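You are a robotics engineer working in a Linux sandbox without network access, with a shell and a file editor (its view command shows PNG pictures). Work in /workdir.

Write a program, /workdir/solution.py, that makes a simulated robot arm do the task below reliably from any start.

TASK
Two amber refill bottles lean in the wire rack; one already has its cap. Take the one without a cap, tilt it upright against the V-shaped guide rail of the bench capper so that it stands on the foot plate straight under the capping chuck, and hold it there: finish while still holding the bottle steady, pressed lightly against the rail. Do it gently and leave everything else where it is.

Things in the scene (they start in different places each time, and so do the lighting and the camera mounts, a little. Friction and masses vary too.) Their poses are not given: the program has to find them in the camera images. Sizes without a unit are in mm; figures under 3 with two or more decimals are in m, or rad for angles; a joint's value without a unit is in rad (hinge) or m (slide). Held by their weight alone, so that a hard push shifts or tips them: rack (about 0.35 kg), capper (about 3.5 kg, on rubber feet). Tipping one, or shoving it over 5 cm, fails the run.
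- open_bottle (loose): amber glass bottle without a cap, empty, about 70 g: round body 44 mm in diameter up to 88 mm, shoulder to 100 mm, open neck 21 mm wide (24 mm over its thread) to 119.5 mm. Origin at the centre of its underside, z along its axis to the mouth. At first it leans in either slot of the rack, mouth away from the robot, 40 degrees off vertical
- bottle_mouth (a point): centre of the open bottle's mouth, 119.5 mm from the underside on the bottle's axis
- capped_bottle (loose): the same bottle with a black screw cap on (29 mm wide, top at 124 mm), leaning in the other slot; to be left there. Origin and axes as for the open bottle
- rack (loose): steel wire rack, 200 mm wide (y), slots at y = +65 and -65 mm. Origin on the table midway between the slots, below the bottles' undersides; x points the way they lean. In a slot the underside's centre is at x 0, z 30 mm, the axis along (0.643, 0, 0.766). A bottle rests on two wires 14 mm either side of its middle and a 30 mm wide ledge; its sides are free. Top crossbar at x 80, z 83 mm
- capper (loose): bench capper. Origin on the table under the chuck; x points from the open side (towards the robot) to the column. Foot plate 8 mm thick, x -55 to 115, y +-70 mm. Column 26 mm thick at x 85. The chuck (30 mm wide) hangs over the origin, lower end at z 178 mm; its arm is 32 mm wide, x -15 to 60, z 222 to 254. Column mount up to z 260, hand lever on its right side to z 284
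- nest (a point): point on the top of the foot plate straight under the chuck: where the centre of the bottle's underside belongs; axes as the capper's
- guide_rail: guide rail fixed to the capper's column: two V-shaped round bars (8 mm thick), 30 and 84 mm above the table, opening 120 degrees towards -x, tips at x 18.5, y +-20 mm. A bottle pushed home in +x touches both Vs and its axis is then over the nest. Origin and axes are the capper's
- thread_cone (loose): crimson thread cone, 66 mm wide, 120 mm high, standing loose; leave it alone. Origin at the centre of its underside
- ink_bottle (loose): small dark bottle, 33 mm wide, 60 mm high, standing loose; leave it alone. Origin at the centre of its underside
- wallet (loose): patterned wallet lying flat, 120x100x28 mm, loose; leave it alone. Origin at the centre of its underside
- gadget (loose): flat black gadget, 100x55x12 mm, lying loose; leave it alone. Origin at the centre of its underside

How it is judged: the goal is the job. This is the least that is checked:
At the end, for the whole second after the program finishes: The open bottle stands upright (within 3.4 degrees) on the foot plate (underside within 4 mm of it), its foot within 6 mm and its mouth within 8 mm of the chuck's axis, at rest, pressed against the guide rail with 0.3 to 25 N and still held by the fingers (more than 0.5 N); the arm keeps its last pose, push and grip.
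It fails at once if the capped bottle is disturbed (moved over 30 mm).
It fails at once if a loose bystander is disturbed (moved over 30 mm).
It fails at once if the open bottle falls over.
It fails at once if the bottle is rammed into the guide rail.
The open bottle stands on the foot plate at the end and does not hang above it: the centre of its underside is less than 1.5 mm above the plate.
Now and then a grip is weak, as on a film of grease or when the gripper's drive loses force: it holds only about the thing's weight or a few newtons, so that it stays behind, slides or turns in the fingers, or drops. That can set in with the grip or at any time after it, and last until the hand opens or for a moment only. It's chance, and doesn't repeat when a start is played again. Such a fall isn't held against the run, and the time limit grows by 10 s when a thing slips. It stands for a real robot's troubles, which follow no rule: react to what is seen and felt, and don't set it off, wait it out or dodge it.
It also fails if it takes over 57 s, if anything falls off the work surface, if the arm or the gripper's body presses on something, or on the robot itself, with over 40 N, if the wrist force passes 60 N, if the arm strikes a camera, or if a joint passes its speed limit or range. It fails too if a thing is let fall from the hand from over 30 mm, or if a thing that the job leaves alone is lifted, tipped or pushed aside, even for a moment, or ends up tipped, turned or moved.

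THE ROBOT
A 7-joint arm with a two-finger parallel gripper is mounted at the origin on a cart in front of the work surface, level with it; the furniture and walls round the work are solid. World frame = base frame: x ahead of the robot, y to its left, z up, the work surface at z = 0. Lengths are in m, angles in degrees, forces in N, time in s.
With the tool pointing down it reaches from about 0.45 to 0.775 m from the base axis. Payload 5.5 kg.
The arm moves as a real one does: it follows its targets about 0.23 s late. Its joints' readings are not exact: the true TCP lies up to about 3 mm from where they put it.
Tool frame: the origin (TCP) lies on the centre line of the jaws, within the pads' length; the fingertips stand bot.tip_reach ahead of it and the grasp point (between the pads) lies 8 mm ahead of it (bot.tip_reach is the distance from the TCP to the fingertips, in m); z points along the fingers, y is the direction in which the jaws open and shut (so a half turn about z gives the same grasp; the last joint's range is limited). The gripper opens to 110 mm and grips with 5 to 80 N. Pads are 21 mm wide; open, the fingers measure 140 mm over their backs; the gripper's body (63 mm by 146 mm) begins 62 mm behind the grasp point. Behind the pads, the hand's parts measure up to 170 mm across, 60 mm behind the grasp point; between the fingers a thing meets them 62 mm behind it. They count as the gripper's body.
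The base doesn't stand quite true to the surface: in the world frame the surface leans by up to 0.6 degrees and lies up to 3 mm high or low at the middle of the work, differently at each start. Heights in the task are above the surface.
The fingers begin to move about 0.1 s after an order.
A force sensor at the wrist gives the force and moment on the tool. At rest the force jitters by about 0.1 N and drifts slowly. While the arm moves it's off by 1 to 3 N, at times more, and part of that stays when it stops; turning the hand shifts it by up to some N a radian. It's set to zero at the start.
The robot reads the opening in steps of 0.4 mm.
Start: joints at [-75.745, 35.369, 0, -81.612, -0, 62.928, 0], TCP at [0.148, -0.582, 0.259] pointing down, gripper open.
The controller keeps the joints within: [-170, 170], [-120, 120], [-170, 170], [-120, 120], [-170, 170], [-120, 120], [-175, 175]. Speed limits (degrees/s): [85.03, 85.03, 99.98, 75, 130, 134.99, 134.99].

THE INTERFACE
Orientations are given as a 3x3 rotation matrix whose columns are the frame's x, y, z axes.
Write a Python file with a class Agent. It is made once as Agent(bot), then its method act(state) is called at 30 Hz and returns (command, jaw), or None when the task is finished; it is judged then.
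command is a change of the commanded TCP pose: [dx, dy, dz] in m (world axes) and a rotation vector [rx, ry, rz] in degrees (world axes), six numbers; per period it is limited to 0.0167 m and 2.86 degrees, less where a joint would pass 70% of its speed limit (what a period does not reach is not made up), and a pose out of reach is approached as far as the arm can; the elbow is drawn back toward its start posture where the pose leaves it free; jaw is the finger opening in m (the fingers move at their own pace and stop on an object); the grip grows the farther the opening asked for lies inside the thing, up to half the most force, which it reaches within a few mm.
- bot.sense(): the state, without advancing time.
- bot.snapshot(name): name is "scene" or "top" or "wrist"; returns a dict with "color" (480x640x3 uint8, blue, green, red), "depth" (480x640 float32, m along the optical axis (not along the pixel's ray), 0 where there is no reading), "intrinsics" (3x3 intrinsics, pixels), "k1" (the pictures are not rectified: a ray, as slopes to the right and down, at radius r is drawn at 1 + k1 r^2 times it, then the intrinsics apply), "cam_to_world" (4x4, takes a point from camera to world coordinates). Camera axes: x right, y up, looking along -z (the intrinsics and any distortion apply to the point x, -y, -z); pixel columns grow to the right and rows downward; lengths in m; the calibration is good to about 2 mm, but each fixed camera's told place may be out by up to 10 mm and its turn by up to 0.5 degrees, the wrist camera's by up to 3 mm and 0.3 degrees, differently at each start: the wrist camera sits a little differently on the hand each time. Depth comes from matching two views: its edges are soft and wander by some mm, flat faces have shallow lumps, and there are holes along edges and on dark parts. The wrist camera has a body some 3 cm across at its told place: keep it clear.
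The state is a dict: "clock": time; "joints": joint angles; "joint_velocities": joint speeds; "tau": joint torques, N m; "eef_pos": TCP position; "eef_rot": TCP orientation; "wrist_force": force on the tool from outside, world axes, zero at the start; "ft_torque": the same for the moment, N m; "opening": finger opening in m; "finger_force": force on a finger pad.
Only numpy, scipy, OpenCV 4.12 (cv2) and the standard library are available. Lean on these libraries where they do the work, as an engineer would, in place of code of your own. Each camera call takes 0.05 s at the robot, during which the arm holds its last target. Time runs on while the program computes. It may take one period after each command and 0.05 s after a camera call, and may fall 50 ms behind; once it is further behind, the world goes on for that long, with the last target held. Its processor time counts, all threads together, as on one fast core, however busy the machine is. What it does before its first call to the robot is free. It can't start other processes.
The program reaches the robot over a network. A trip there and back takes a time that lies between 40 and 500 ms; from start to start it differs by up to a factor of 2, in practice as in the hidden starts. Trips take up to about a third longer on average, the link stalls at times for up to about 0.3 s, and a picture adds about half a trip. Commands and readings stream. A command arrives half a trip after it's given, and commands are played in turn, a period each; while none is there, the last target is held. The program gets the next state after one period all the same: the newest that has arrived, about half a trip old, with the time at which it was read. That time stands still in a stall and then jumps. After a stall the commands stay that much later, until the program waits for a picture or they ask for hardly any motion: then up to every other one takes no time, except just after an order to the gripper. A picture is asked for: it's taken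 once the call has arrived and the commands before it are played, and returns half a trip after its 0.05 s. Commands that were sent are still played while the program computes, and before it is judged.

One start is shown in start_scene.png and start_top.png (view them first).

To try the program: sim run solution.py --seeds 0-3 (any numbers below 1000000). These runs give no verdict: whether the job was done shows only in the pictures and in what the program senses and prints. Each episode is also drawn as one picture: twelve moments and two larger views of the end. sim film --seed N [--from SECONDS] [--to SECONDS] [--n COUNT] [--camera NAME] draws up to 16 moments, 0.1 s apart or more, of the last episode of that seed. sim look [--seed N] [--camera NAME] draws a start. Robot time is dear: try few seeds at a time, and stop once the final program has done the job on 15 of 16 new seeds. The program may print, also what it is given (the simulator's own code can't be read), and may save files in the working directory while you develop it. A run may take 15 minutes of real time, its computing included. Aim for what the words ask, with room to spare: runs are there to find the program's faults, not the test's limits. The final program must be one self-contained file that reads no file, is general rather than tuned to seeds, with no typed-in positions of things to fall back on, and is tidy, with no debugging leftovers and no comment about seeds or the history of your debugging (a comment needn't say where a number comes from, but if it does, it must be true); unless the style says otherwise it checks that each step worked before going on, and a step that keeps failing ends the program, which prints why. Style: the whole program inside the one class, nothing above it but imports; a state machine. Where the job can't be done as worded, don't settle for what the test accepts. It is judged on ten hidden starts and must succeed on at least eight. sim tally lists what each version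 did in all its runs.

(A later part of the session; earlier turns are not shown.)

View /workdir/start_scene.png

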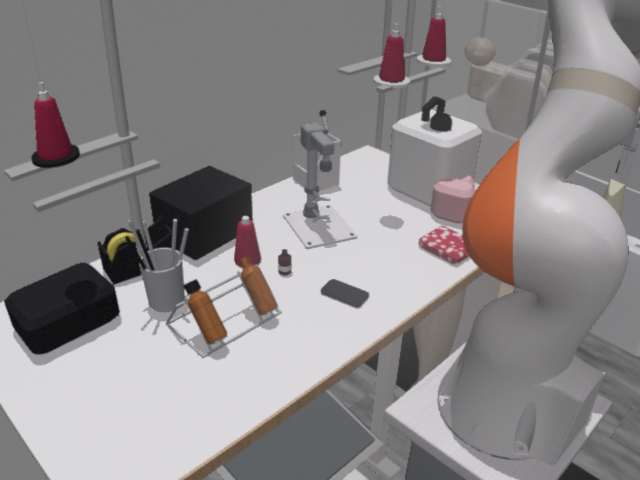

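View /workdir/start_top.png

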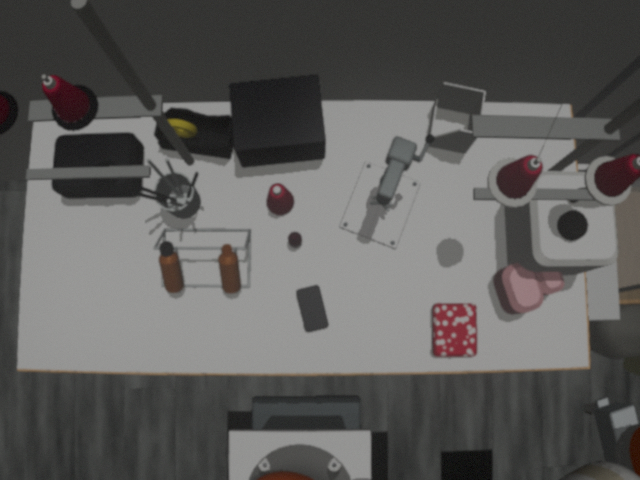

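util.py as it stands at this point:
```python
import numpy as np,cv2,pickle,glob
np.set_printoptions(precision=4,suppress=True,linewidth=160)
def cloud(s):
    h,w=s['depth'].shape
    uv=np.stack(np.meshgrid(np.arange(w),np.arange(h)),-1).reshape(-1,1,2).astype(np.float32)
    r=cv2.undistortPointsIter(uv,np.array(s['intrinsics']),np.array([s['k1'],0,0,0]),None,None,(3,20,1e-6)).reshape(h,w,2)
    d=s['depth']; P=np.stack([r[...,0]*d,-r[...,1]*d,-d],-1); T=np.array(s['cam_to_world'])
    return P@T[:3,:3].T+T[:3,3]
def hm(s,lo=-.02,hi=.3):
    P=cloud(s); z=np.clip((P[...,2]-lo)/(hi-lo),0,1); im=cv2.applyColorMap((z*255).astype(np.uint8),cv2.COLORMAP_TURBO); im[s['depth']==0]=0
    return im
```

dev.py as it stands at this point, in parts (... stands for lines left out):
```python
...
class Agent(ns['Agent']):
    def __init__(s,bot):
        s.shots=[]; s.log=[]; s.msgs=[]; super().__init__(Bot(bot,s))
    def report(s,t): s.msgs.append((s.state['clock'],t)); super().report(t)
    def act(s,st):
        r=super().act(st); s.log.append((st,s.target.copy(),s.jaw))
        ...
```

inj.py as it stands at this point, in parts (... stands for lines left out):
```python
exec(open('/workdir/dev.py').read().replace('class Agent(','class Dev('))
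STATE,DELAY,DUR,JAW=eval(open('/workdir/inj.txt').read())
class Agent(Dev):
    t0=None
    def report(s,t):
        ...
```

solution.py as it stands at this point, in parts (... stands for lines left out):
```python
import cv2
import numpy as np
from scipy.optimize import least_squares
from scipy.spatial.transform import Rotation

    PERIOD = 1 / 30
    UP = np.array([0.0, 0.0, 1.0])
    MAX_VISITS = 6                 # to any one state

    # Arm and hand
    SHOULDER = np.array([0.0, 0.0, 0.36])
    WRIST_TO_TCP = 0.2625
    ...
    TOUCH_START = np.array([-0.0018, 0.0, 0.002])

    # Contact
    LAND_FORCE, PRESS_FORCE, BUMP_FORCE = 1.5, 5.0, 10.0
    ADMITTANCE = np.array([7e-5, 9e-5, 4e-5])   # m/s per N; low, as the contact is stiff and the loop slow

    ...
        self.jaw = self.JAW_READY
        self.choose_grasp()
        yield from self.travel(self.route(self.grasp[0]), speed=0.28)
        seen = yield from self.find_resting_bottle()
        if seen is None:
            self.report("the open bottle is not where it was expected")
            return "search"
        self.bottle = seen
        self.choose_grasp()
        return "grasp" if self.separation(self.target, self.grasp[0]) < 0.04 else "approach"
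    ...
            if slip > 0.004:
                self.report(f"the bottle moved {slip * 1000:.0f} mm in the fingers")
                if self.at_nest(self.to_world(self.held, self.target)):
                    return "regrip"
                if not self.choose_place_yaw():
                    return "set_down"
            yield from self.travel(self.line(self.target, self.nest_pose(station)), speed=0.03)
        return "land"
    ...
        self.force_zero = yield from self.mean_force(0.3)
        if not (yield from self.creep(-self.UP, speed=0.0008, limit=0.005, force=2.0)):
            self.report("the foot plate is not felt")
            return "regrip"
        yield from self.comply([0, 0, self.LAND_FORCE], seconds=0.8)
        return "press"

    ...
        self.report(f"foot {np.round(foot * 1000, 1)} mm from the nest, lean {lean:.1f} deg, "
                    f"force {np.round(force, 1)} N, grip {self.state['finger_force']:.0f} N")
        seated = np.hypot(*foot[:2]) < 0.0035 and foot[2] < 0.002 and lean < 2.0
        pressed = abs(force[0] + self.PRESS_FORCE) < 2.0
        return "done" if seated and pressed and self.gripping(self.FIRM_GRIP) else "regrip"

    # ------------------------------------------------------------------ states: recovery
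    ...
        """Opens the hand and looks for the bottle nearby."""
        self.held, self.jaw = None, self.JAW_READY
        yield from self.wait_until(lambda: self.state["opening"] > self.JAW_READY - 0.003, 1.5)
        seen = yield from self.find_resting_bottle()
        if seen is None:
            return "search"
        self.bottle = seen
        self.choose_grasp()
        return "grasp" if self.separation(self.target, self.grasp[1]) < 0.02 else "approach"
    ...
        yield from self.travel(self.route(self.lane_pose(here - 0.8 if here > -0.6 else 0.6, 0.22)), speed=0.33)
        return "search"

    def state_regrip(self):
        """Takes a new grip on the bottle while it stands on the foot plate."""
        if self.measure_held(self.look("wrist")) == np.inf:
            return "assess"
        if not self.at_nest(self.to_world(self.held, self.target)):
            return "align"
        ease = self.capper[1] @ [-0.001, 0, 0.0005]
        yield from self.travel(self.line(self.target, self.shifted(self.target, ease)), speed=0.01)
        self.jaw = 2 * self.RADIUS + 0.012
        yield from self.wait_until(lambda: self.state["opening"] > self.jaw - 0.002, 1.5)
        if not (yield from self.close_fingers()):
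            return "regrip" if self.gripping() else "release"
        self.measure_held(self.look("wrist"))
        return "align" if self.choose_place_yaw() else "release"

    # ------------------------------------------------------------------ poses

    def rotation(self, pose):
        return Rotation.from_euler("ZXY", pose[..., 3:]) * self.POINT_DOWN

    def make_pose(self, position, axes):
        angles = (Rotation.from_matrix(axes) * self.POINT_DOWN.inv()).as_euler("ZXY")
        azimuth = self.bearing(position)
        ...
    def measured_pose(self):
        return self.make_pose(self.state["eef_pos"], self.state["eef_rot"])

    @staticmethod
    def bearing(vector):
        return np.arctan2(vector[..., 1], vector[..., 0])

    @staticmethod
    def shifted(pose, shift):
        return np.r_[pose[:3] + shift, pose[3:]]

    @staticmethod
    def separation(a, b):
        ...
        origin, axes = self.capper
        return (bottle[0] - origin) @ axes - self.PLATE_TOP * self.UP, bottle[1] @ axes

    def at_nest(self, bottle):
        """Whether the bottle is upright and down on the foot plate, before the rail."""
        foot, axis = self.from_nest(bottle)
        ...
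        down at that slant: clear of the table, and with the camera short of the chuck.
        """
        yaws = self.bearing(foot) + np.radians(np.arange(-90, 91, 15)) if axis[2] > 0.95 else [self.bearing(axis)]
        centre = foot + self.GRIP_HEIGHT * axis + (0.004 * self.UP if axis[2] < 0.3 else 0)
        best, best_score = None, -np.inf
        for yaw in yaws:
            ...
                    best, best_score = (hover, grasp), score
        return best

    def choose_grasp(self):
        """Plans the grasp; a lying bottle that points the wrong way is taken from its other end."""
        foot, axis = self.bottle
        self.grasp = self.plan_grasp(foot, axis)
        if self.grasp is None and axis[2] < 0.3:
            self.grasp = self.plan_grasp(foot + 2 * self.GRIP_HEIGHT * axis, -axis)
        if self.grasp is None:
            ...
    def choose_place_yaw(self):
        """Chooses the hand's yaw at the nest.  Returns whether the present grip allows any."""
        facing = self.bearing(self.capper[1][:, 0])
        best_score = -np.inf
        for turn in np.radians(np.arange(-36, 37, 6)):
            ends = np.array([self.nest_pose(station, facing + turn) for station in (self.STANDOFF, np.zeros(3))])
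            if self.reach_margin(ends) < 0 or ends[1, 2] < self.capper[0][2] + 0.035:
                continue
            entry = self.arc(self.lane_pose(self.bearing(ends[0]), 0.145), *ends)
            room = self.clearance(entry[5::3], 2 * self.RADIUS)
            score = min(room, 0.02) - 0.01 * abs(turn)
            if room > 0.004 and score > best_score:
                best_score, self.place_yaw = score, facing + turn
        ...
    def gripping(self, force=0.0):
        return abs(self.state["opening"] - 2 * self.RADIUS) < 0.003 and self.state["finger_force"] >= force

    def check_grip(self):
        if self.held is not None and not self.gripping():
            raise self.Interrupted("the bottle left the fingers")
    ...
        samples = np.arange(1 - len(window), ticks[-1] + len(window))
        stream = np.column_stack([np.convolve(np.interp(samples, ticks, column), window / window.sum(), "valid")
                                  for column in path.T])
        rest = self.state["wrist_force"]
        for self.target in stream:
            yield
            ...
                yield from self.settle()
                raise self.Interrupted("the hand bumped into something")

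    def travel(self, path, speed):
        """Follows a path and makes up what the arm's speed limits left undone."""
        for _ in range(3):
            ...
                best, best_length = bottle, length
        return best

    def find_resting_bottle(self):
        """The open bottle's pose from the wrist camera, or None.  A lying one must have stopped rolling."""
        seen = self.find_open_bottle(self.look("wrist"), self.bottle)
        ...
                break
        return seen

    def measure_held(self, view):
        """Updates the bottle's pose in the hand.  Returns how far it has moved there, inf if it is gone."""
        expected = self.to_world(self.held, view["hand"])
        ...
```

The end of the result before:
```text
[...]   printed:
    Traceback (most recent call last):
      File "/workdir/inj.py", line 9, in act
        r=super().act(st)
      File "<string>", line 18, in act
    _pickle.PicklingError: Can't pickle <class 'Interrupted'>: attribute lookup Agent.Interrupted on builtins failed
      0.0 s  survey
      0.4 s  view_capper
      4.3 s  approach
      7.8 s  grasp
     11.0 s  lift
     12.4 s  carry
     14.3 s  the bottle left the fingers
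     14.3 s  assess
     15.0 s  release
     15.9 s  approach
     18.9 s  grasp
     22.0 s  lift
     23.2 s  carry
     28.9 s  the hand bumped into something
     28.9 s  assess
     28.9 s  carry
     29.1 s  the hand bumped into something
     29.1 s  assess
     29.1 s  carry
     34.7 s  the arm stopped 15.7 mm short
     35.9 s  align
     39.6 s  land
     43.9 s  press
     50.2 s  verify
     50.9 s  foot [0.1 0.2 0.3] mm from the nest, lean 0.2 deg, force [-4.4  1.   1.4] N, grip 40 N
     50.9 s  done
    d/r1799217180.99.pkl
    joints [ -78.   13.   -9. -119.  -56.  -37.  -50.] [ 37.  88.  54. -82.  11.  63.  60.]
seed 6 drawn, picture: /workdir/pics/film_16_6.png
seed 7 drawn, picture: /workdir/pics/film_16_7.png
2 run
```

```bash
cd /workdir; sed -i "s/s.msgs.append((s.state\['clock'\],t))/s.msgs.append((s.state['clock'],str(t)))/" dev.py; rm d/r1799217168.50.pkl d/r1799217180.99.pkl; sim film --seed 7 --from 22 --to 35 --n 16 --camera scene; sim film --seed 7 --from 26 --to 35 --n 16 --camera top
```

View /workdir/pics/film_16_7.png

```text
picture: /workdir/pics/part_0_7.png
picture: /workdir/pics/part_1_7.png
```

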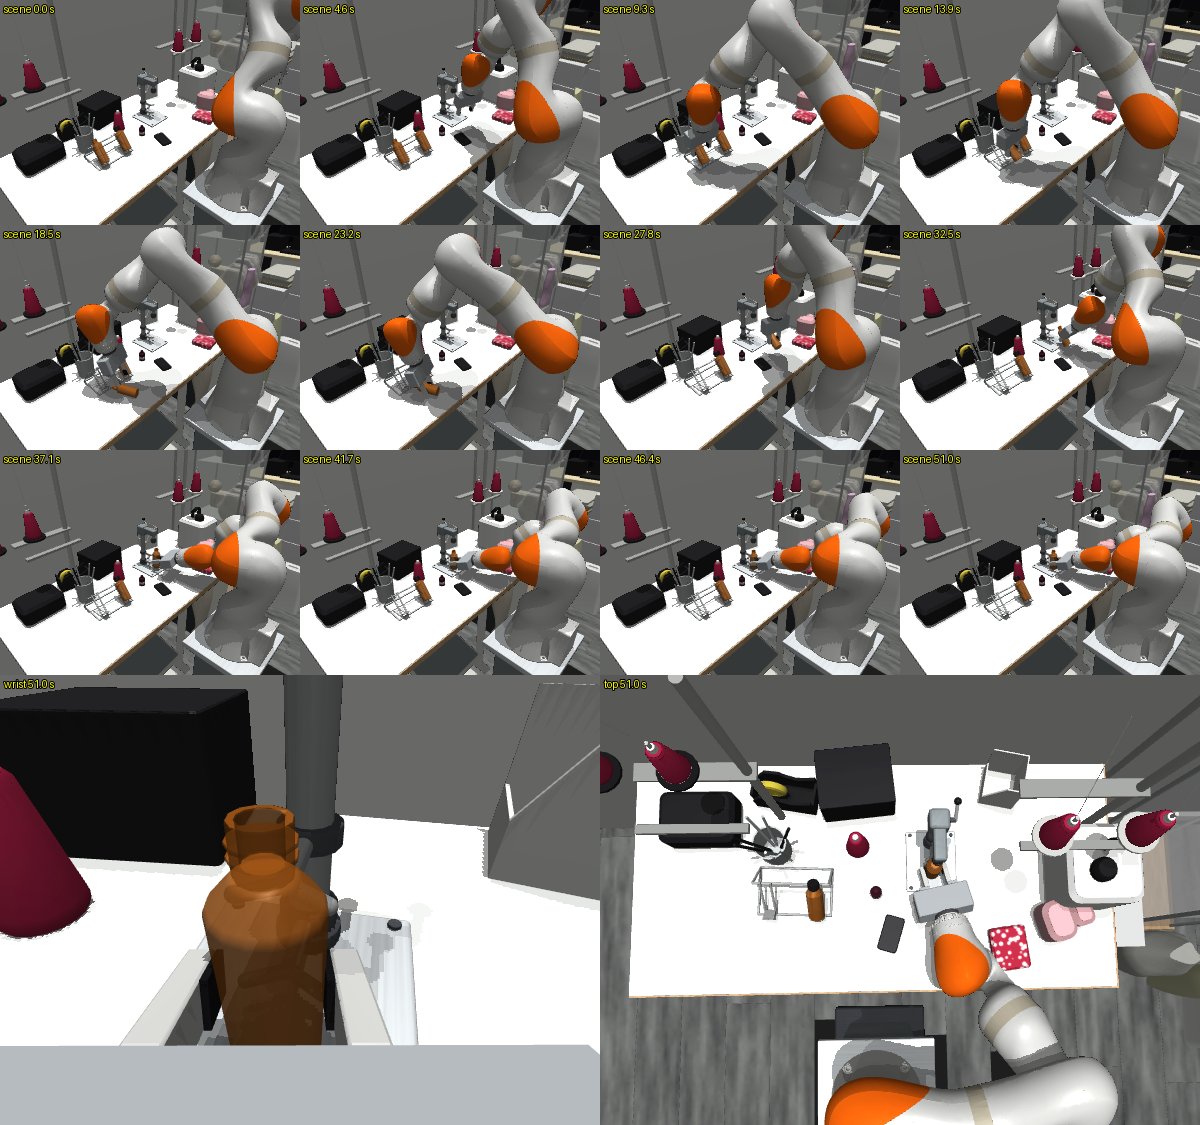

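View /workdir/pics/part_0_7.png

View /workdir/pics/part_1_7.png

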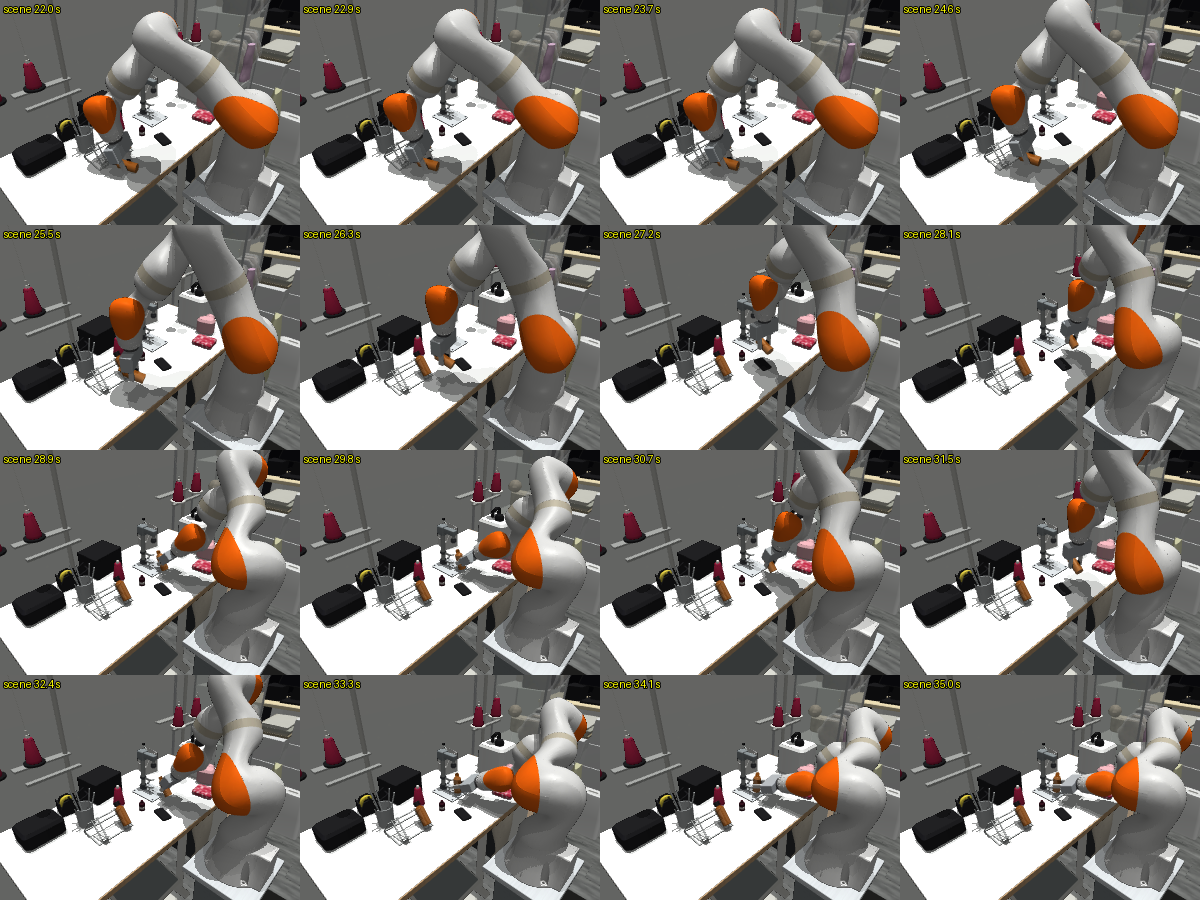

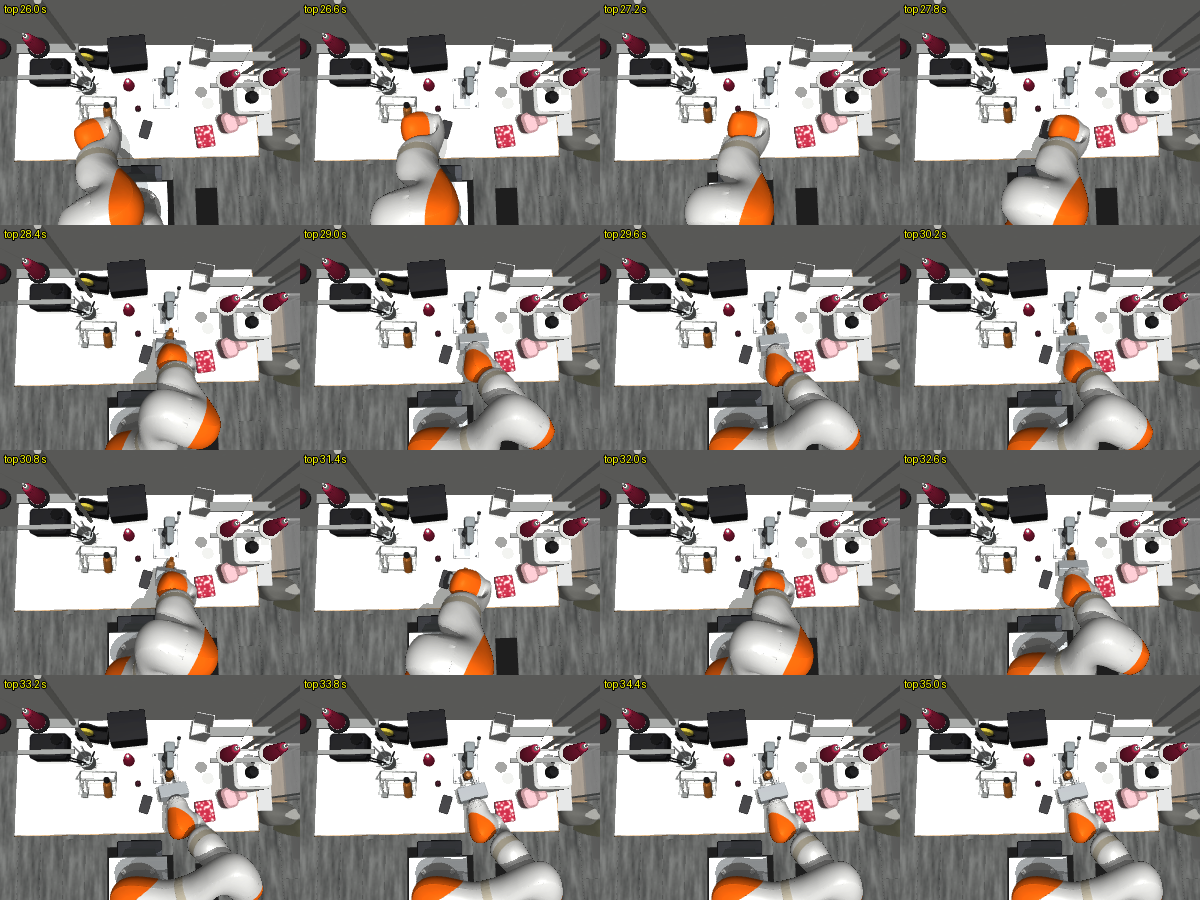

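```bash
cd /workdir; python3 - <<'E'
s=open('solution.py').read()
def rep(a,b):
    global s
    assert s.count(a)==1,a
    s=s.replace(a,b)
def between(a,b,new):
    global s
    i=s.index(a); j=s.index(b,i); s=s[:i]+new+s[j:]
rep("import cv2\n","from collections import deque\n\nimport cv2\n")
between('''        rest = self.state["wrist_force"]''','    def travel(','''        recent = deque(maxlen=10)   # a bump is a sudden change; the sensor's zero wanders as the hand turns
        for index, self.target in enumerate(stream):
            yield
            self.check_grip()
            recent.append(self.state["wrist_force"])
            if np.linalg.norm(recent[-1] - recent[0]) > self.BUMP_FORCE:
                for self.target in stream[index::-1][:20]:
                    yield
                yield from self.wait(0.5)
                raise self.Interrupted("the hand bumped into something")

''')
rep("1.5, 5.0, 10.0","1.5, 5.0, 12.0")
rep("    MAX_VISITS = 6                 # to any one state\n","    MAX_VISITS = 6                 # to any one state\n    LAST_REGRIP = 42.0             # after this time, a weak grip that still holds is kept\n")
between("    def state_regrip(","    # ------------------------------------------------------------------ poses",'''    def state_regrip(self):
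        """Lets the bottle stand on the foot plate and centres the fingers on it for a new grip."""
        if self.measure_held(self.look("wrist")) == np.inf:
            return "assess"
        self.bottle = self.to_world(self.held, self.target)
        if not self.at_nest(self.bottle):
            return "align"
        ease = self.capper[1] @ [-0.0007, 0, 0.0002]
        yield from self.follow(self.line(self.target, self.shifted(self.target, ease)), speed=0.01)
        self.held, self.jaw = None, 2 * self.RADIUS + 0.012
        yield from self.wait_until(lambda: self.state["opening"] > self.jaw - 0.002, 1.5)
        yield from self.wait(0.3)
        seen = self.find_open_bottle(self.look("wrist"), self.bottle)
        if seen is None or not self.at_nest(seen):
            return "release"
        self.bottle = seen
        tcp = seen[0] + self.GRIP_HEIGHT * seen[1] - self.GRASP_DEPTH * self.rotation(self.target).apply(self.UP)
        self.grasp = self.target, np.r_[tcp, self.target[3:]]
        return "grasp"

''')
rep('''            return "regrip"
        yield from self.comply([0, 0, self.LAND_FORCE], seconds=0.8)
        return "press"''','''            return "regrip"
        yield from self.comply([0, 0, self.LAND_FORCE], seconds=0.5)
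        return "press" if self.grip_will_do() else "regrip"''')
rep('''pressed = abs(force[0] + self.PRESS_FORCE) < 2.0
        return "done" if seated and pressed and self.gripping(self.FIRM_GRIP) else "regrip"''',
'''pressed = 0.5 * self.PRESS_FORCE < -force[0] < 2 * self.PRESS_FORCE
        return "done" if seated and pressed and self.grip_will_do() else "regrip"''')
rep('''    def check_grip(self):''','''    def grip_will_do(self):
        return self.gripping(self.FIRM_GRIP if self.state["clock"] < self.LAST_REGRIP else 2.0)

    def check_grip(self):''')
rep('''        best_score = -np.inf
        for turn in np.radians(np.arange(-36, 37, 6)):''','''        arrived = np.linalg.norm(self.target[:2] - self.capper[0][:2]) < 0.06
        preferred = self.target[3] - facing if arrived else -0.1
        best_score = -np.inf
        for turn in np.radians(np.arange(-36, 37, 6)):''')
rep("score = min(room, 0.02) - 0.01 * abs(turn)","score = min(room, 0.02) - (0.05 if arrived else 0.01) * abs(turn - preferred)")
between("        centre = foot + self.GRIP_HEIGHT * axis + (0.004","    def choose_grasp",'''        rises = (0.004, 0.009) if self.lying(axis) else (0.0,)   # keep the fingertips off the table
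        best, best_score = None, -np.inf
        for yaw, slant, rise in product(yaws, (35, 38, 42, 28, 20), rises):
            front = np.cross([-np.sin(yaw), np.cos(yaw), 0.0], axis)
            front /= np.linalg.norm(front)
            side = np.cross(axis, front)
            along = np.cos(np.radians(slant)) * front - np.sin(np.radians(slant)) * axis
            grasp = self.make_pose(foot + self.GRIP_HEIGHT * axis + rise * self.UP - self.GRASP_DEPTH * along,
                                   np.column_stack([np.cross(side, along), side, along]))
            hover = self.within_reach(self.shifted(grasp, -0.07 * along))
            margin = self.reach_margin(grasp)
            if margin < 0 or np.linalg.norm(hover - grasp) < 0.045:
                continue
            room = self.clearance(np.linspace(hover, grasp, 3), self.JAW_READY)
            score = (min(room, 0.012) + min(margin, 0.006) - 0.0002 * abs(slant - 35) - 0.5 * rise
                     - 0.001 * abs(grasp[3] - self.target[3]))
            if room > 0 and score > best_score:
                best, best_score = (hover, grasp), score
        return best

''')
rep("from collections import deque\n","from collections import deque\nfrom itertools import product\n")
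rep("if self.grasp is None and axis[2] < 0.3:","if self.grasp is None and self.lying(axis):")
rep('''    def at_nest(self''','''    @staticmethod
    def lying(axis):
        return axis[2] < 0.3

    def at_nest(self''')
between("    def find_resting_bottle","    def measure_held",'''    def observe_bottle(self):
        """Measures the free bottle and its surroundings with the wrist camera.  Returns whether it is seen.

        A lying bottle is watched until it has stopped rolling.
        """
        for attempt in range(8):
            view = self.look("wrist")
            before, seen = self.bottle, self.find_open_bottle(view, self.bottle)
            if seen is None:
                return False
            self.bottle = seen
            if not self.lying(seen[1]) or (attempt > 0 and np.linalg.norm(seen[0] - before[0]) < 0.0012):
                break
            yield from self.wait(0.25)
        self.map_surroundings(view)
        return True

''')
rep('''        seen = yield from self.find_resting_bottle()
        if seen is None:
            self.report("the open bottle is not where it was expected")
            return "search"
        self.bottle = seen
''','''        if not (yield from self.observe_bottle()):
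            self.report("the open bottle is not where it was expected")
            return "search"
''')
rep('''        seen = yield from self.find_resting_bottle()
        if seen is None:
            return "search"
        self.bottle = seen
''','''        if not (yield from self.observe_bottle()):
            return "search"
''')
s+='''
    def map_surroundings(self, view):
        """Replaces the obstacles next to the bottle with those in a wrist picture, low ones included."""
        usable = self.morph(view["smooth"] & ~view["amber"], cv2.MORPH_ERODE, 3)
        points = view["points"][::3, ::3][usable[::3, ::3]].astype(float)
        centre = self.bottle[0] + self.GRIP_HEIGHT * self.bottle[1]
        table = points[np.abs(points[:, 2]) < 0.012, 2]
        if len(table) < 500:
            return
        local = self.rotation(view["hand"]).inv().apply(points - view["hand"][:3])
        on_hand = (local[:, 2] < -0.045) | np.all(np.abs(local) < [0.018, 0.075, 0.03], axis=1) \\
            | np.all(np.abs(local - [0, 0, -0.03]) < [0.018, 0.075, 0.03], axis=1)
        points = points[~on_hand & (points[:, 2] > np.median(table) + 0.005)
                        & (np.linalg.norm(points[:, :2] - centre[:2], axis=1) < 0.09)]
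        points = self.one_per_cell(points[self.bottle_distance(points, self.bottle) > 0.006], 0.006)
        far = (np.linalg.norm(self.clutter[:, :2] - centre[:2], axis=1) > 0.07) | (self.clutter[:, 2] > 0.14)
        self.clutter = np.vstack([self.clutter[far], points])
'''
rep('''        on_hand = (local[:, 2] < -0.045) | np.all(np.abs(local) < [0.018, 0.075, 0.03], axis=1) \\
            | np.all(np.abs(local - [0, 0, -0.03]) < [0.018, 0.075, 0.03], axis=1)
''','''        on_hand = (local[:, 2] < -0.045) | np.all(np.abs(local - [0, 0, -0.01]) < [0.018, 0.06, 0.04], axis=1)
''')
open('solution.py','w').write(s)
E
cat > inj.py <<'E'
exec(open('/workdir/dev.py').read().replace('class Agent(','class Dev('))
STATE,DELAY,DUR,JAW=eval(open('/workdir/inj.txt').read())
class Agent(Dev):
    t0=None; over=False
    def report(s,t):
        super().report(t)
        if t==STATE and s.t0 is None: s.t0=s.state['clock']+DELAY
    def act(s,st):
        r=super().act(st)
        if r is not None and s.t0 is not None and s.t0<st['clock']<s.t0+DUR and not s.over:
            if r[1]>.05: s.over=True
            else: return r[0],JAW
        return r
E
python3 - <<'E'
from util import *
from solution import Agent
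for f in sorted(glob.glob('d/p*')):
    d=pickle.load(open(f,'rb'))
    class B:
        def snapshot(s,n): return d[n]
    a=Agent(B()); print(a.find_open_bottle(a.look('scene')),a.find_open_bottle(a.look('top')))
E
echo "('align',0.2,30,0.0443)" > inj.txt; sim run inj.py --seeds 8;echo "('carry',3.7,0.3,0.05)" > inj.txt; sim run inj.py --seeds 9-10
```

```text
(array([0.4701, 0.2872, 0.0229]), array([0.5986, 0.2184, 0.7707])) (array([0.4521, 0.2936, 0.0287]), array([0.6304, 0.2536, 0.7337]))
(array([0.4477, 0.1185, 0.0177]), array([ 0.682 , -0.0534,  0.7294])) (array([0.4634, 0.1057, 0.0365]), array([0.6491, 0.0282, 0.7602]))
(array([0.4622, 0.1045, 0.0303]), array([0.6489, 0.1813, 0.739 ])) (array([0.4649, 0.0947, 0.0278]), array([0.5903, 0.1009, 0.8009]))
(array([0.477 , 0.1224, 0.0301]), array([0.6243, 0.2644, 0.7351])) (array([0.494 , 0.1257, 0.0428]), array([0.6307, 0.2239, 0.743 ]))
seed 8: ran (47.96 s, 0.05 s of it while the program computed)
  peaks (forces smoothed over 0.04 s; joint_speed as a share of its limit): {'wrist_N': 5.04, 'joint_speed': 0.44}
  printed:
      0.0 s  survey
      0.6 s  view_capper
      4.7 s  approach
      7.7 s  grasp
     11.1 s  lift
     12.3 s  carry
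     17.6 s  align
     22.0 s  land
     28.8 s  the foot plate is not felt
     28.8 s  regrip
     30.4 s  grasp
     32.3 s  align
     35.1 s  land
     39.0 s  press
     45.7 s  verify
     46.5 s  foot [ 0.5 -0.3  0.5] mm from the nest, lean 0.1 deg, force [-4.3 -0.6  2.3] N, grip 40 N
     46.5 s  done
    d/r1799217449.52.pkl
    joints [ -76.   13.   -0. -117.  -23.  -40.   -5.] [ 15.  56.  23. -82.   1.  63.  30.]
seed 8 drawn, picture: /workdir/pics/film_17_8.png
1 run
seed 9: ran (58.28 s, 0.38 s of it while the program computed)
  peaks (forces smoothed over 0.04 s; joint_speed as a share of its limit): {'wrist_N': 4.42, 'joint_speed': 0.7}
  printed:
      0.0 s  survey
      0.4 s  view_capper
      4.4 s  approach
      7.2 s  grasp
     10.5 s  lift
     11.7 s  carry
     15.8 s  the bottle left the fingers
     15.8 s  assess
     16.5 s  release
     16.9 s  search
     21.3 s  the arm stopped 2.7 mm short
     22.1 s  search
     22.1 s  approach
     27.1 s  the arm stopped 75.9 mm short
     29.6 s  grasp
     32.9 s  lift
     34.1 s  carry
     39.6 s  the arm stopped 14.2 mm short
     40.7 s  align
     44.6 s  land
     49.1 s  press
    d/r1799217640.05.pkl
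    joints [ -76.   13.  -59. -119.  -34.  -46.  -21.] [ 61.  80.  26. -82.   9.  63.  98.]
     56.1 s  verify
     56.9 s  foot [ 0.4  0.  -0.4] mm from the nest, lean 0.0 deg, force [-4.8 -0.   1.3] N, grip 40 N
     56.9 s  done
    d/r1799217644.24.pkl
    joints [ -76.   13.  -59. -119.  -34.  -46.  -21.] [ 61.  80.  26. -82.   9.  63.  98.]
seed 10: stopped at 30.77 s: the arm or the gripper's body pressed on something with over 40 N (arm wrist2 on cup_1_c9) (30.77 s, 0.48 s of it while the program computed)
  peaks (forces smoothed over 0.04 s; joint_speed as a share of its limit): {'wrist_N': 23.54, 'joint_speed': 0.7}
  printed:
      0.0 s  survey
      0.4 s  view_capper
      4.4 s  approach
      7.1 s  grasp
     10.4 s  lift
     11.5 s  the bottle did not follow the hand, or the grip is weak
     11.5 s  put_back
     12.9 s  release
     13.4 s  grasp
     15.5 s  lift
     16.6 s  carry
     21.1 s  align
     21.1 s  the bottle moved 24 mm in the fingers
     21.1 s  set_down
     26.1 s  release
     26.5 s  approach
seed 9 drawn, picture: /workdir/pics/film_19_9.png
seed 10 drawn, picture: /workdir/pics/film_19_10.png
2 run
```

View /workdir/pics/film_19_9.png

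```bash
cd /workdir; sim film --seed 10 --from 19.5 --to 30.7 --n 16 --camera scene;  sim film --seed 10 --from 19.5 --to 27 --n 12 --camera wrist; python3 - <<'E'
from util import *
d=pickle.load(open('d/r1799217644.24.pkl','rb'))
for st,g,j in d['log']:
    pass
for st,g,j in [l for l in d['log'] if 16.5<l[0]['clock']<41][::10]:
    print(f"{st['clock']:.1f}",g[:3].round(3),np.degrees(g[3:]).round(0),st['eef_pos'].round(3),st['joints'].round(0),st['joint_velocities'].round(0))
E
```

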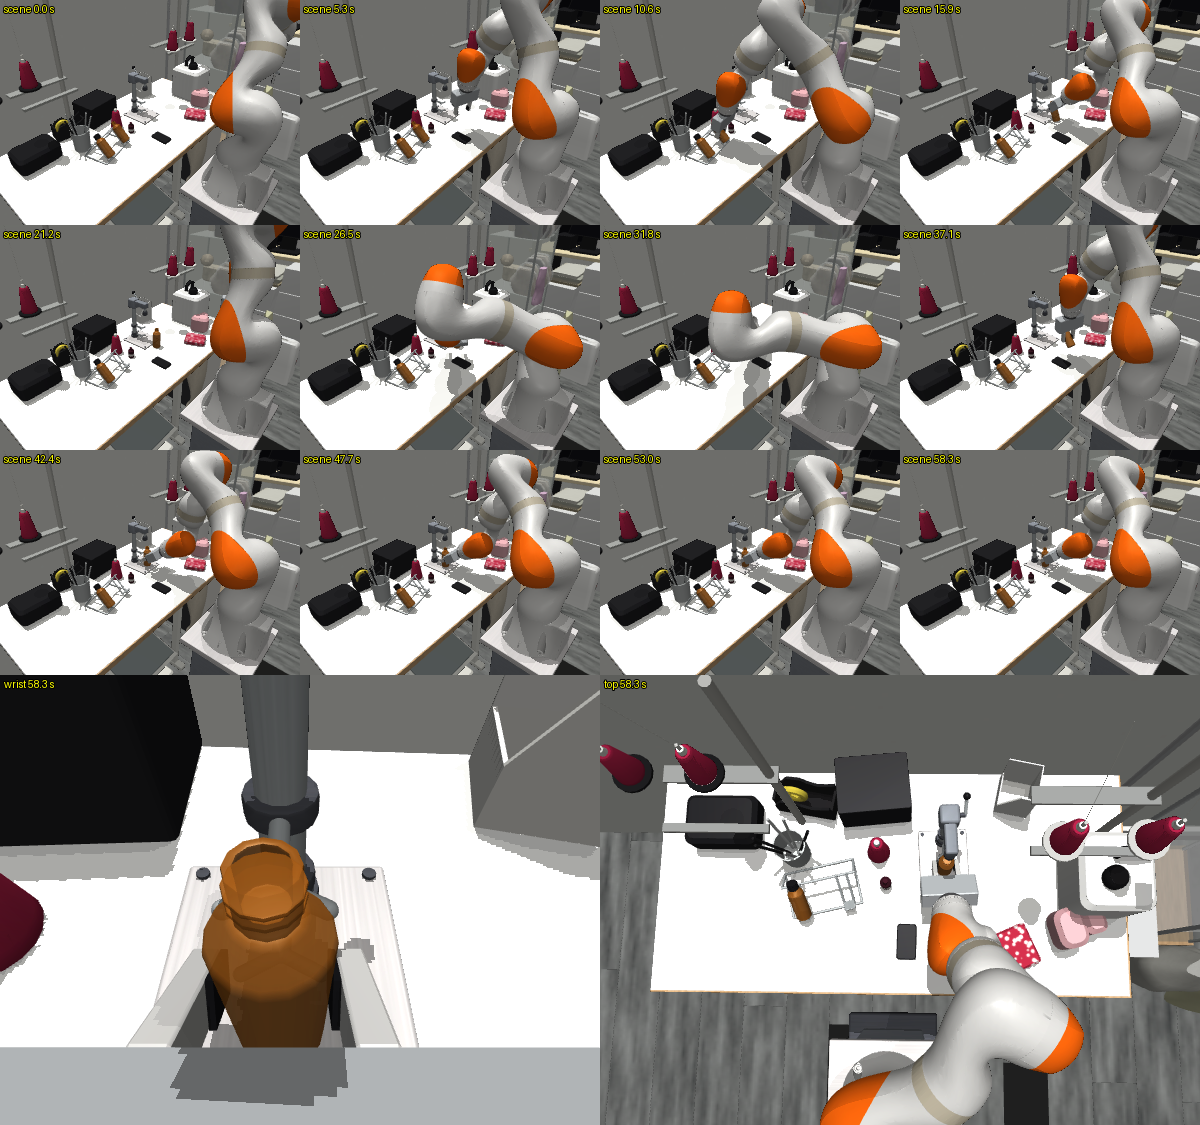

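```text
picture: /workdir/pics/part_2_10.png
picture: /workdir/pics/part_3_10.png
16.5 [ 0.593 -0.163  0.084] [  2.  -1. -51.] [ 0.593 -0.163  0.084] [ -46.   53.   26. -115.  -17.  -30.  -21.] [-0.  0.  0.  0. -0. -0. -0.]
16.9 [ 0.593 -0.163  0.084] [  2.  -1. -51.] [ 0.593 -0.163  0.084] [ -46.   53.   26. -115.  -17.  -30.  -21.] [-0.  0. -0.  0. -0. -0. -0.]
18.0 [ 0.585 -0.164  0.085] [  1.  -1. -47.] [ 0.593 -0.163  0.084] [ -46.   53.   26. -115.  -17.  -30.  -21.] [-0.  0. -0. -0.  0.  0.  0.]
18.4 [ 0.518 -0.156  0.106] [ -7.  -0. -25.] [ 0.585 -0.164  0.084] [ -44.   51.   25. -116.  -14.  -25.  -21.] [ 22. -25. -18.  -2.  36.  43.   3.]
18.7 [ 0.43  -0.126  0.155] [-14.  -0.  -5.] [ 0.527 -0.159  0.098] [ -29.   39.   11. -116.    0.   -1.  -17.] [ 54. -38. -53.  -1.  28.  89.  24.]
19.0 [ 0.376 -0.188  0.182] [-27.   0.   0.] [ 0.447 -0.133  0.144] [ -16.   28.   -1. -117.    3.   27.   -7.] [ 16. -24. -20.  -1.  -0.  67.  25.]
19.3 [ 0.313 -0.276  0.199] [-41.   0.   0.] [ 0.389 -0.176  0.177] [ -19.   23.   -6. -117.    4.   39.   -4.] [-25.  -8. -16.  -0.   7.  15.  -3.]
19.7 [ 0.23  -0.343  0.215] [-56.   0.   0.] [ 0.326 -0.264  0.195] [ -29.   21.  -12. -117.    6.   42.   -6.] [-30.  -6. -16.  -0.   6.   7.  -5.]
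20.0 [ 0.199 -0.361  0.22 ] [-61.   0.   0.] [ 0.249 -0.333  0.21 ] [ -38.   19.  -18. -117.    8.   44.   -7.] [-26.  -5. -16.   0.   4.   6.  -4.]
20.4 [ 0.199 -0.361  0.22 ] [-61.   0.   0.] [ 0.205 -0.36   0.218] [ -43.   18.  -20. -117.    9.   45.   -8.] [-5. -1. -0.  0. -0.  1.  0.]
20.7 [ 0.199 -0.361  0.22 ] [-61.   0.   0.] [ 0.201 -0.362  0.219] [ -44.   18.  -20. -117.    9.   46.   -8.] [-0. -0.  0.  0.  0.  0.  0.]
21.0 [ 0.199 -0.361  0.22 ] [-61.   0.   0.] [ 0.201 -0.362  0.219] [ -44.   18.  -20. -117.    9.   46.   -8.] [-0. -0.  0.  0.  0. -0.  0.]
21.4 [ 0.201 -0.362  0.219] [-61.   0.  -1.] [ 0.201 -0.362  0.219] [ -44.   18.  -20. -117.    9.   46.   -8.] [ 0.  0.  0.  0. -0.  0. -0.]
21.7 [ 0.199 -0.361  0.22 ] [-61.   0.  -0.] [ 0.201 -0.362  0.219] [ -44.   18.  -20. -117.    9.   46.   -8.] [-1. -0.  1.  0. -1.  0.  1.]
22.0 [ 0.199 -0.361  0.22 ] [-61.   0.   0.] [ 0.199 -0.361  0.22 ] [ -45.   18.  -19. -117.    8.   46.   -7.] [-2. -0.  1.  0. -1.  1.  1.]
22.7 [ 0.204 -0.358  0.219] [-60.   0.   0.] [ 0.199 -0.361  0.22 ] [ -45.   18.  -19. -117.    8.   46.   -7.] [-0. -0.  0.  0. -0.  0.  0.]
23.0 [ 0.268 -0.316  0.209] [-50.   0.   0.] [ 0.205 -0.358  0.219] [ -45.   18.  -18. -117.    8.   46.   -7.] [ 5.  1.  8. -0. -3. -2.  3.]
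23.4 [ 0.334 -0.251  0.196] [-37.   0.   0.] [ 0.258 -0.324  0.21 ] [ -40.   19.  -13. -117.    6.   45.   -6.] [20.  4. 18. -0. -6. -5.  6.]
23.7 [ 0.383 -0.173  0.184] [-24.   0.   0.] [ 0.324 -0.262  0.198] [ -32.   20.   -8. -117.    4.   43.   -4.] [24.  4. 17.  0. -7. -6.  6.]
24.0 [ 0.419 -0.091  0.17 ] [-14.  -0.  -1.] [ 0.376 -0.186  0.185] [ -24.   22.   -3. -117.    1.   41.   -1.] [25.  5. 15.  0. -8. -5.  7.]
24.4 [ 0.487 -0.068  0.148] [-24.  -1. -15.] [ 0.415 -0.106  0.172] [ -15.   24.    1. -117.   -1.   38.    3.] [ 29.   8.   3.   1.  -8. -23.  26.]
24.7 [ 0.533 -0.075  0.142] [-38.  -3. -31.] [ 0.474 -0.073  0.151] [  -1.   28.   -6. -117.   -6.   25.   21.] [ 54.  14. -42.   1. -18. -43.  68.]
25.0 [ 0.538 -0.091  0.153] [-52.  -4. -47.] [ 0.511 -0.073  0.141] [  18.   33.  -23. -117.  -10.   14.   41.] [ 59.  19. -57.  -2.  -5. -21.  51.]
25.4 [ 0.519 -0.099  0.144] [-62.  -5. -59.] [ 0.517 -0.082  0.143] [  38.   41.  -42. -118.   -9.   10.   56.] [ 59.  32. -56.  -5.  11.  -4.  42.]
25.7 [ 0.517 -0.099  0.082] [-62.  -5. -59.] [ 0.504 -0.089  0.136] [  52.   54.  -54. -119.   -4.    9.   69.] [15. 40. -5.  1. 13. -9. 28.]
26.0 [ 0.517 -0.099  0.081] [-62.  -5. -59.] [ 0.501 -0.09   0.085] [  53.   64.  -52. -118.   -1.    5.   74.] [-2. 13.  5.  2.  3. -6.  8.]
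26.4 [ 0.517 -0.099  0.081] [-62.  -5. -59.] [ 0.5   -0.09   0.074] [  53.   66.  -52. -118.   -1.    5.   76.] [-0.  1.  0.  0. -1. -0.  2.]
26.7 [ 0.517 -0.099  0.081] [-62.  -5. -59.] [ 0.5   -0.09   0.074] [  53.   66.  -52. -118.   -1.    5.   76.] [ 0. -0.  0. -0. -0.  0.  0.]
27.0 [ 0.517 -0.099  0.081] [-62.  -5. -59.] [ 0.5   -0.09   0.074] [  53.   66.  -52. -118.   -1.    5.   76.] [ 0.  0. -0.  0. -0. -0.  0.]
27.4 [ 0.501 -0.091  0.074] [-52.  -8. -46.] [ 0.5   -0.09   0.074] [  53.   66.  -52. -118.   -1.    5.   76.] [ 0.  0.  0. -0.  0. -0. -0.]
27.7 [ 0.504 -0.093  0.075] [-54.  -7. -49.] [ 0.501 -0.091  0.074] [  53.   66.  -52. -118.   -1.    5.   77.] [ 3.  5. -3.  1.  2.  2.  5.]
28.0 [ 0.508 -0.094  0.077] [-57.  -7. -52.] [ 0.504 -0.092  0.075] [  55.   69.  -54. -117.    0.    6.   80.] [ 6. 10. -5.  3.  4.  4. 10.]
28.4 [ 0.512 -0.096  0.078] [-59.  -6. -55.] [ 0.507 -0.094  0.077] [  57.   72.  -55. -116.    1.    7.   83.] [ 6. 10. -5.  4.  3.  6. 11.]
28.7 [ 0.515 -0.098  0.08 ] [-61.  -6. -57.] [ 0.511 -0.096  0.078] [  59.   75.  -57. -114.    2.   10.   87.] [ 5.  9. -4.  4.  0.  7. 12.]
29.0 [ 0.517 -0.099  0.081] [-62.  -5. -59.] [ 0.514 -0.098  0.079] [  60.   78.  -58. -113.    1.   12.   91.] [ 3.  8. -3.  4. -1.  7. 11.]
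29.4 [ 0.517 -0.099  0.081] [-62.  -5. -59.] [ 0.517 -0.099  0.08 ] [  61.   80.  -59. -112.    1.   14.   94.] [ 1.  2. -0.  2. -4.  3.  8.]
30.0 [ 0.517 -0.099  0.081] [-62.  -5. -59.] [ 0.517 -0.099  0.081] [  60.   80.  -58. -112.   -2.   14.   97.] [-0. -0.  0.  0. -1. -0.  1.]
30.4 [ 0.523 -0.11   0.081] [-62.  -4. -58.] [ 0.517 -0.099  0.081] [  60.   80.  -58. -112.   -3.   14.   97.] [-1. -1.  1. -0. -3. -2.  2.]
30.7 [ 0.532 -0.127  0.08 ] [-62.  -1. -55.] [ 0.522 -0.108  0.081] [  58.   78.  -58. -112.   -4.   11.   98.] [-11.  -7.   2.  -2.  -4. -13.   0.]
31.0 [ 0.54  -0.142  0.069] [-61.  -1. -55.] [ 0.531 -0.125  0.079] [  54.   77.  -57. -113.   -5.    7.   98.] [-10.  -1.   2.   1.  -2.  -9.  -0.]
31.4 [ 0.546 -0.155  0.059] [-61.  -1. -55.] [ 0.539 -0.14   0.07 ] [  52.   77.  -57. -111.   -6.    5.   98.] [-8.  4.  1.  4. -1. -4.  1.]
31.7 [ 0.547 -0.156  0.058] [-61.  -1. -55.] [ 0.545 -0.153  0.06 ] [  49.   79.  -56. -110.   -6.    4.   98.] [-4.  3.  1.  3.  0. -2.  0.]
32.0 [ 0.547 -0.156  0.058] [-61.  -1. -55.] [ 0.547 -0.156  0.058] [  49.   79.  -56. -110.   -6.    4.   98.] [-0.  0.  0.  0. -0. -0.  0.]
32.4 [ 0.547 -0.156  0.058] [-61.  -1. -55.] [ 0.547 -0.156  0.058] [  49.   79.  -56. -110.   -6.    4.   98.] [ 0. -0. -0.  0.  0. -0. -0.]
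32.7 [ 0.547 -0.156  0.058] [-61.  -1. -55.] [ 0.547 -0.156  0.058] [  49.   79.  -56. -110.   -6.    4.   98.] [ 0. -0. -0.  0.  0.  0. -0.]
33.0 [ 0.547 -0.156  0.058] [-61.  -1. -55.] [ 0.547 -0.156  0.058] [  49.   79.  -56. -110.   -6.    4.   98.] [ 0. -0.  0. -0.  0. -0. -0.]
33.4 [ 0.547 -0.156  0.067] [-61.  -1. -55.] [ 0.547 -0.156  0.058] [  49.   79.  -56. -110.   -6.    4.   98.] [ 0. -1. -0. -0. -0.  0. -0.]
33.7 [ 0.547 -0.156  0.073] [-61.  -1. -55.] [ 0.547 -0.156  0.066] [  49.   78.  -57. -110.   -6.    4.   97.] [ 0. -5. -2. -2. -2.  1. -2.]
34.0 [ 0.547 -0.156  0.073] [-61.  -1. -55.] [ 0.547 -0.156  0.072] [  49.   77.  -57. -110.   -6.    4.   97.] [ 0. -1. -0. -0. -0.  0. -0.]
34.6 [ 0.549 -0.155  0.072] [-61.  -1. -54.] [ 0.547 -0.156  0.072] [  49.   77.  -57. -110.   -6.    4.   97.] [ 0.  0.  0.  0.  0. -0.  0.]
34.9 [ 0.559 -0.145  0.073] [-53.  -1. -45.] [ 0.549 -0.155  0.072] [  48.   76.  -56. -111.   -7.    3.   96.] [-11. -16.   8.  -2. -10. -10. -11.]
35.3 [ 0.553 -0.132  0.078] [-45.  -1. -35.] [ 0.556 -0.147  0.071] [  41.   66.  -50. -112.  -14.   -1.   89.] [-30. -37.  26.  -3. -28. -10. -26.]
35.6 [ 0.531 -0.12   0.09 ] [-37.  -0. -25.] [ 0.552 -0.134  0.074] [  28.   53.  -38. -113.  -25.   -1.   80.] [-47. -38.  46.  -4. -31.  10. -30.]
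35.9 [ 0.493 -0.113  0.108] [-28.  -0. -15.] [ 0.533 -0.122  0.083] [  10.   42.  -20. -114.  -33.    5.   69.] [-58. -25.  61.  -3. -15.  24. -36.]
36.3 [ 0.443 -0.114  0.131] [-21.  -0.  -6.] [ 0.503 -0.116  0.098] [ -10.   36.    1. -115.  -34.   14.   54.] [-59. -14.  59.  -4.  13.  33. -55.]
36.5 [ 0.424 -0.118  0.139] [-14.  -0.  -3.] [ 0.481 -0.116  0.11 ] [ -19.   34.   10. -116.  -30.   20.   44.] [-49. -12.  46.  -4.  22.  35. -60.]
36.9 [ 0.468 -0.138  0.114] [-11.  -0. -13.] [ 0.434 -0.117  0.135] [ -32.   31.   21. -117.  -24.   31.   25.] [-11.  -3.   9.  -1.   3.   8. -20.]
37.3 [ 0.516 -0.155  0.094] [ -7.  -0. -24.] [ 0.452 -0.129  0.123] [ -32.   32.   19. -117.  -26.   25.   22.] [  9.  10. -17.   1. -15. -39.  -0.]
37.6 [ 0.558 -0.164  0.084] [ -3.  -0. -37.] [ 0.497 -0.148  0.1  ] [ -27.   36.   12. -117.  -31.    9.   23.] [ 18.  14. -29.   1. -12. -54.   1.]
37.9 [ 0.589 -0.163  0.083] [  1.  -1. -49.] [ 0.543 -0.161  0.084] [ -21.   41.    2. -116.  -32.  -10.   20.] [ 12.  17. -21.   2.   5. -57. -14.]
38.3 [ 0.599 -0.161  0.085] [  3.  -1. -55.] [ 0.58  -0.166  0.077] [ -20.   47.   -2. -115.  -30.  -28.   15.] [ -5.  17.  -1.   2.   4. -52. -19.]
38.6 [ 0.599 -0.161  0.085] [  3.  -1. -55.] [ 0.603 -0.164  0.079] [ -23.   52.   -0. -115.  -30.  -42.    9.] [ -6.   9.   3.   2.  -2. -25.  -9.]
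38.9 [ 0.599 -0.161  0.085] [  3.  -1. -55.] [ 0.607 -0.163  0.08 ] [ -24.   53.    1. -114.  -30.  -45.    8.] [-1.  1.  1.  0. -0. -2. -1.]
39.3 [ 0.599 -0.161  0.085] [  3.  -1. -55.] [ 0.607 -0.163  0.08 ] [ -24.   53.    1. -114.  -30.  -46.    7.] [-0.  0.  0.  0. -0. -0. -0.]
39.6 [ 0.607 -0.163  0.08 ] [  1.   0. -57.] [ 0.607 -0.163  0.08 ] [ -24.   53.    1. -114.  -30.  -46.    7.] [-0.  0.  0.  0. -0.  0.  0.]
39.9 [ 0.603 -0.162  0.083] [  2.  -0. -56.] [ 0.607 -0.163  0.08 ] [ -24.   53.    1. -114.  -30.  -46.    7.] [-2. -0.  2. -0.  0.  1. -2.]
40.3 [ 0.599 -0.161  0.085] [  3.  -1. -55.] [ 0.604 -0.162  0.082] [ -25.   52.    1. -115.  -31.  -44.    7.] [-2. -5.  1. -2. -6.  8. -0.]
40.6 [ 0.599 -0.161  0.085] [  3.  -1. -55.] [ 0.599 -0.161  0.085] [ -25.   51.    2. -115.  -32.  -42.    7.] [-1. -1.  1. -1. -1.  2. -0.]
```

View /workdir/pics/part_2_10.png

View /workdir/pics/part_3_10.png

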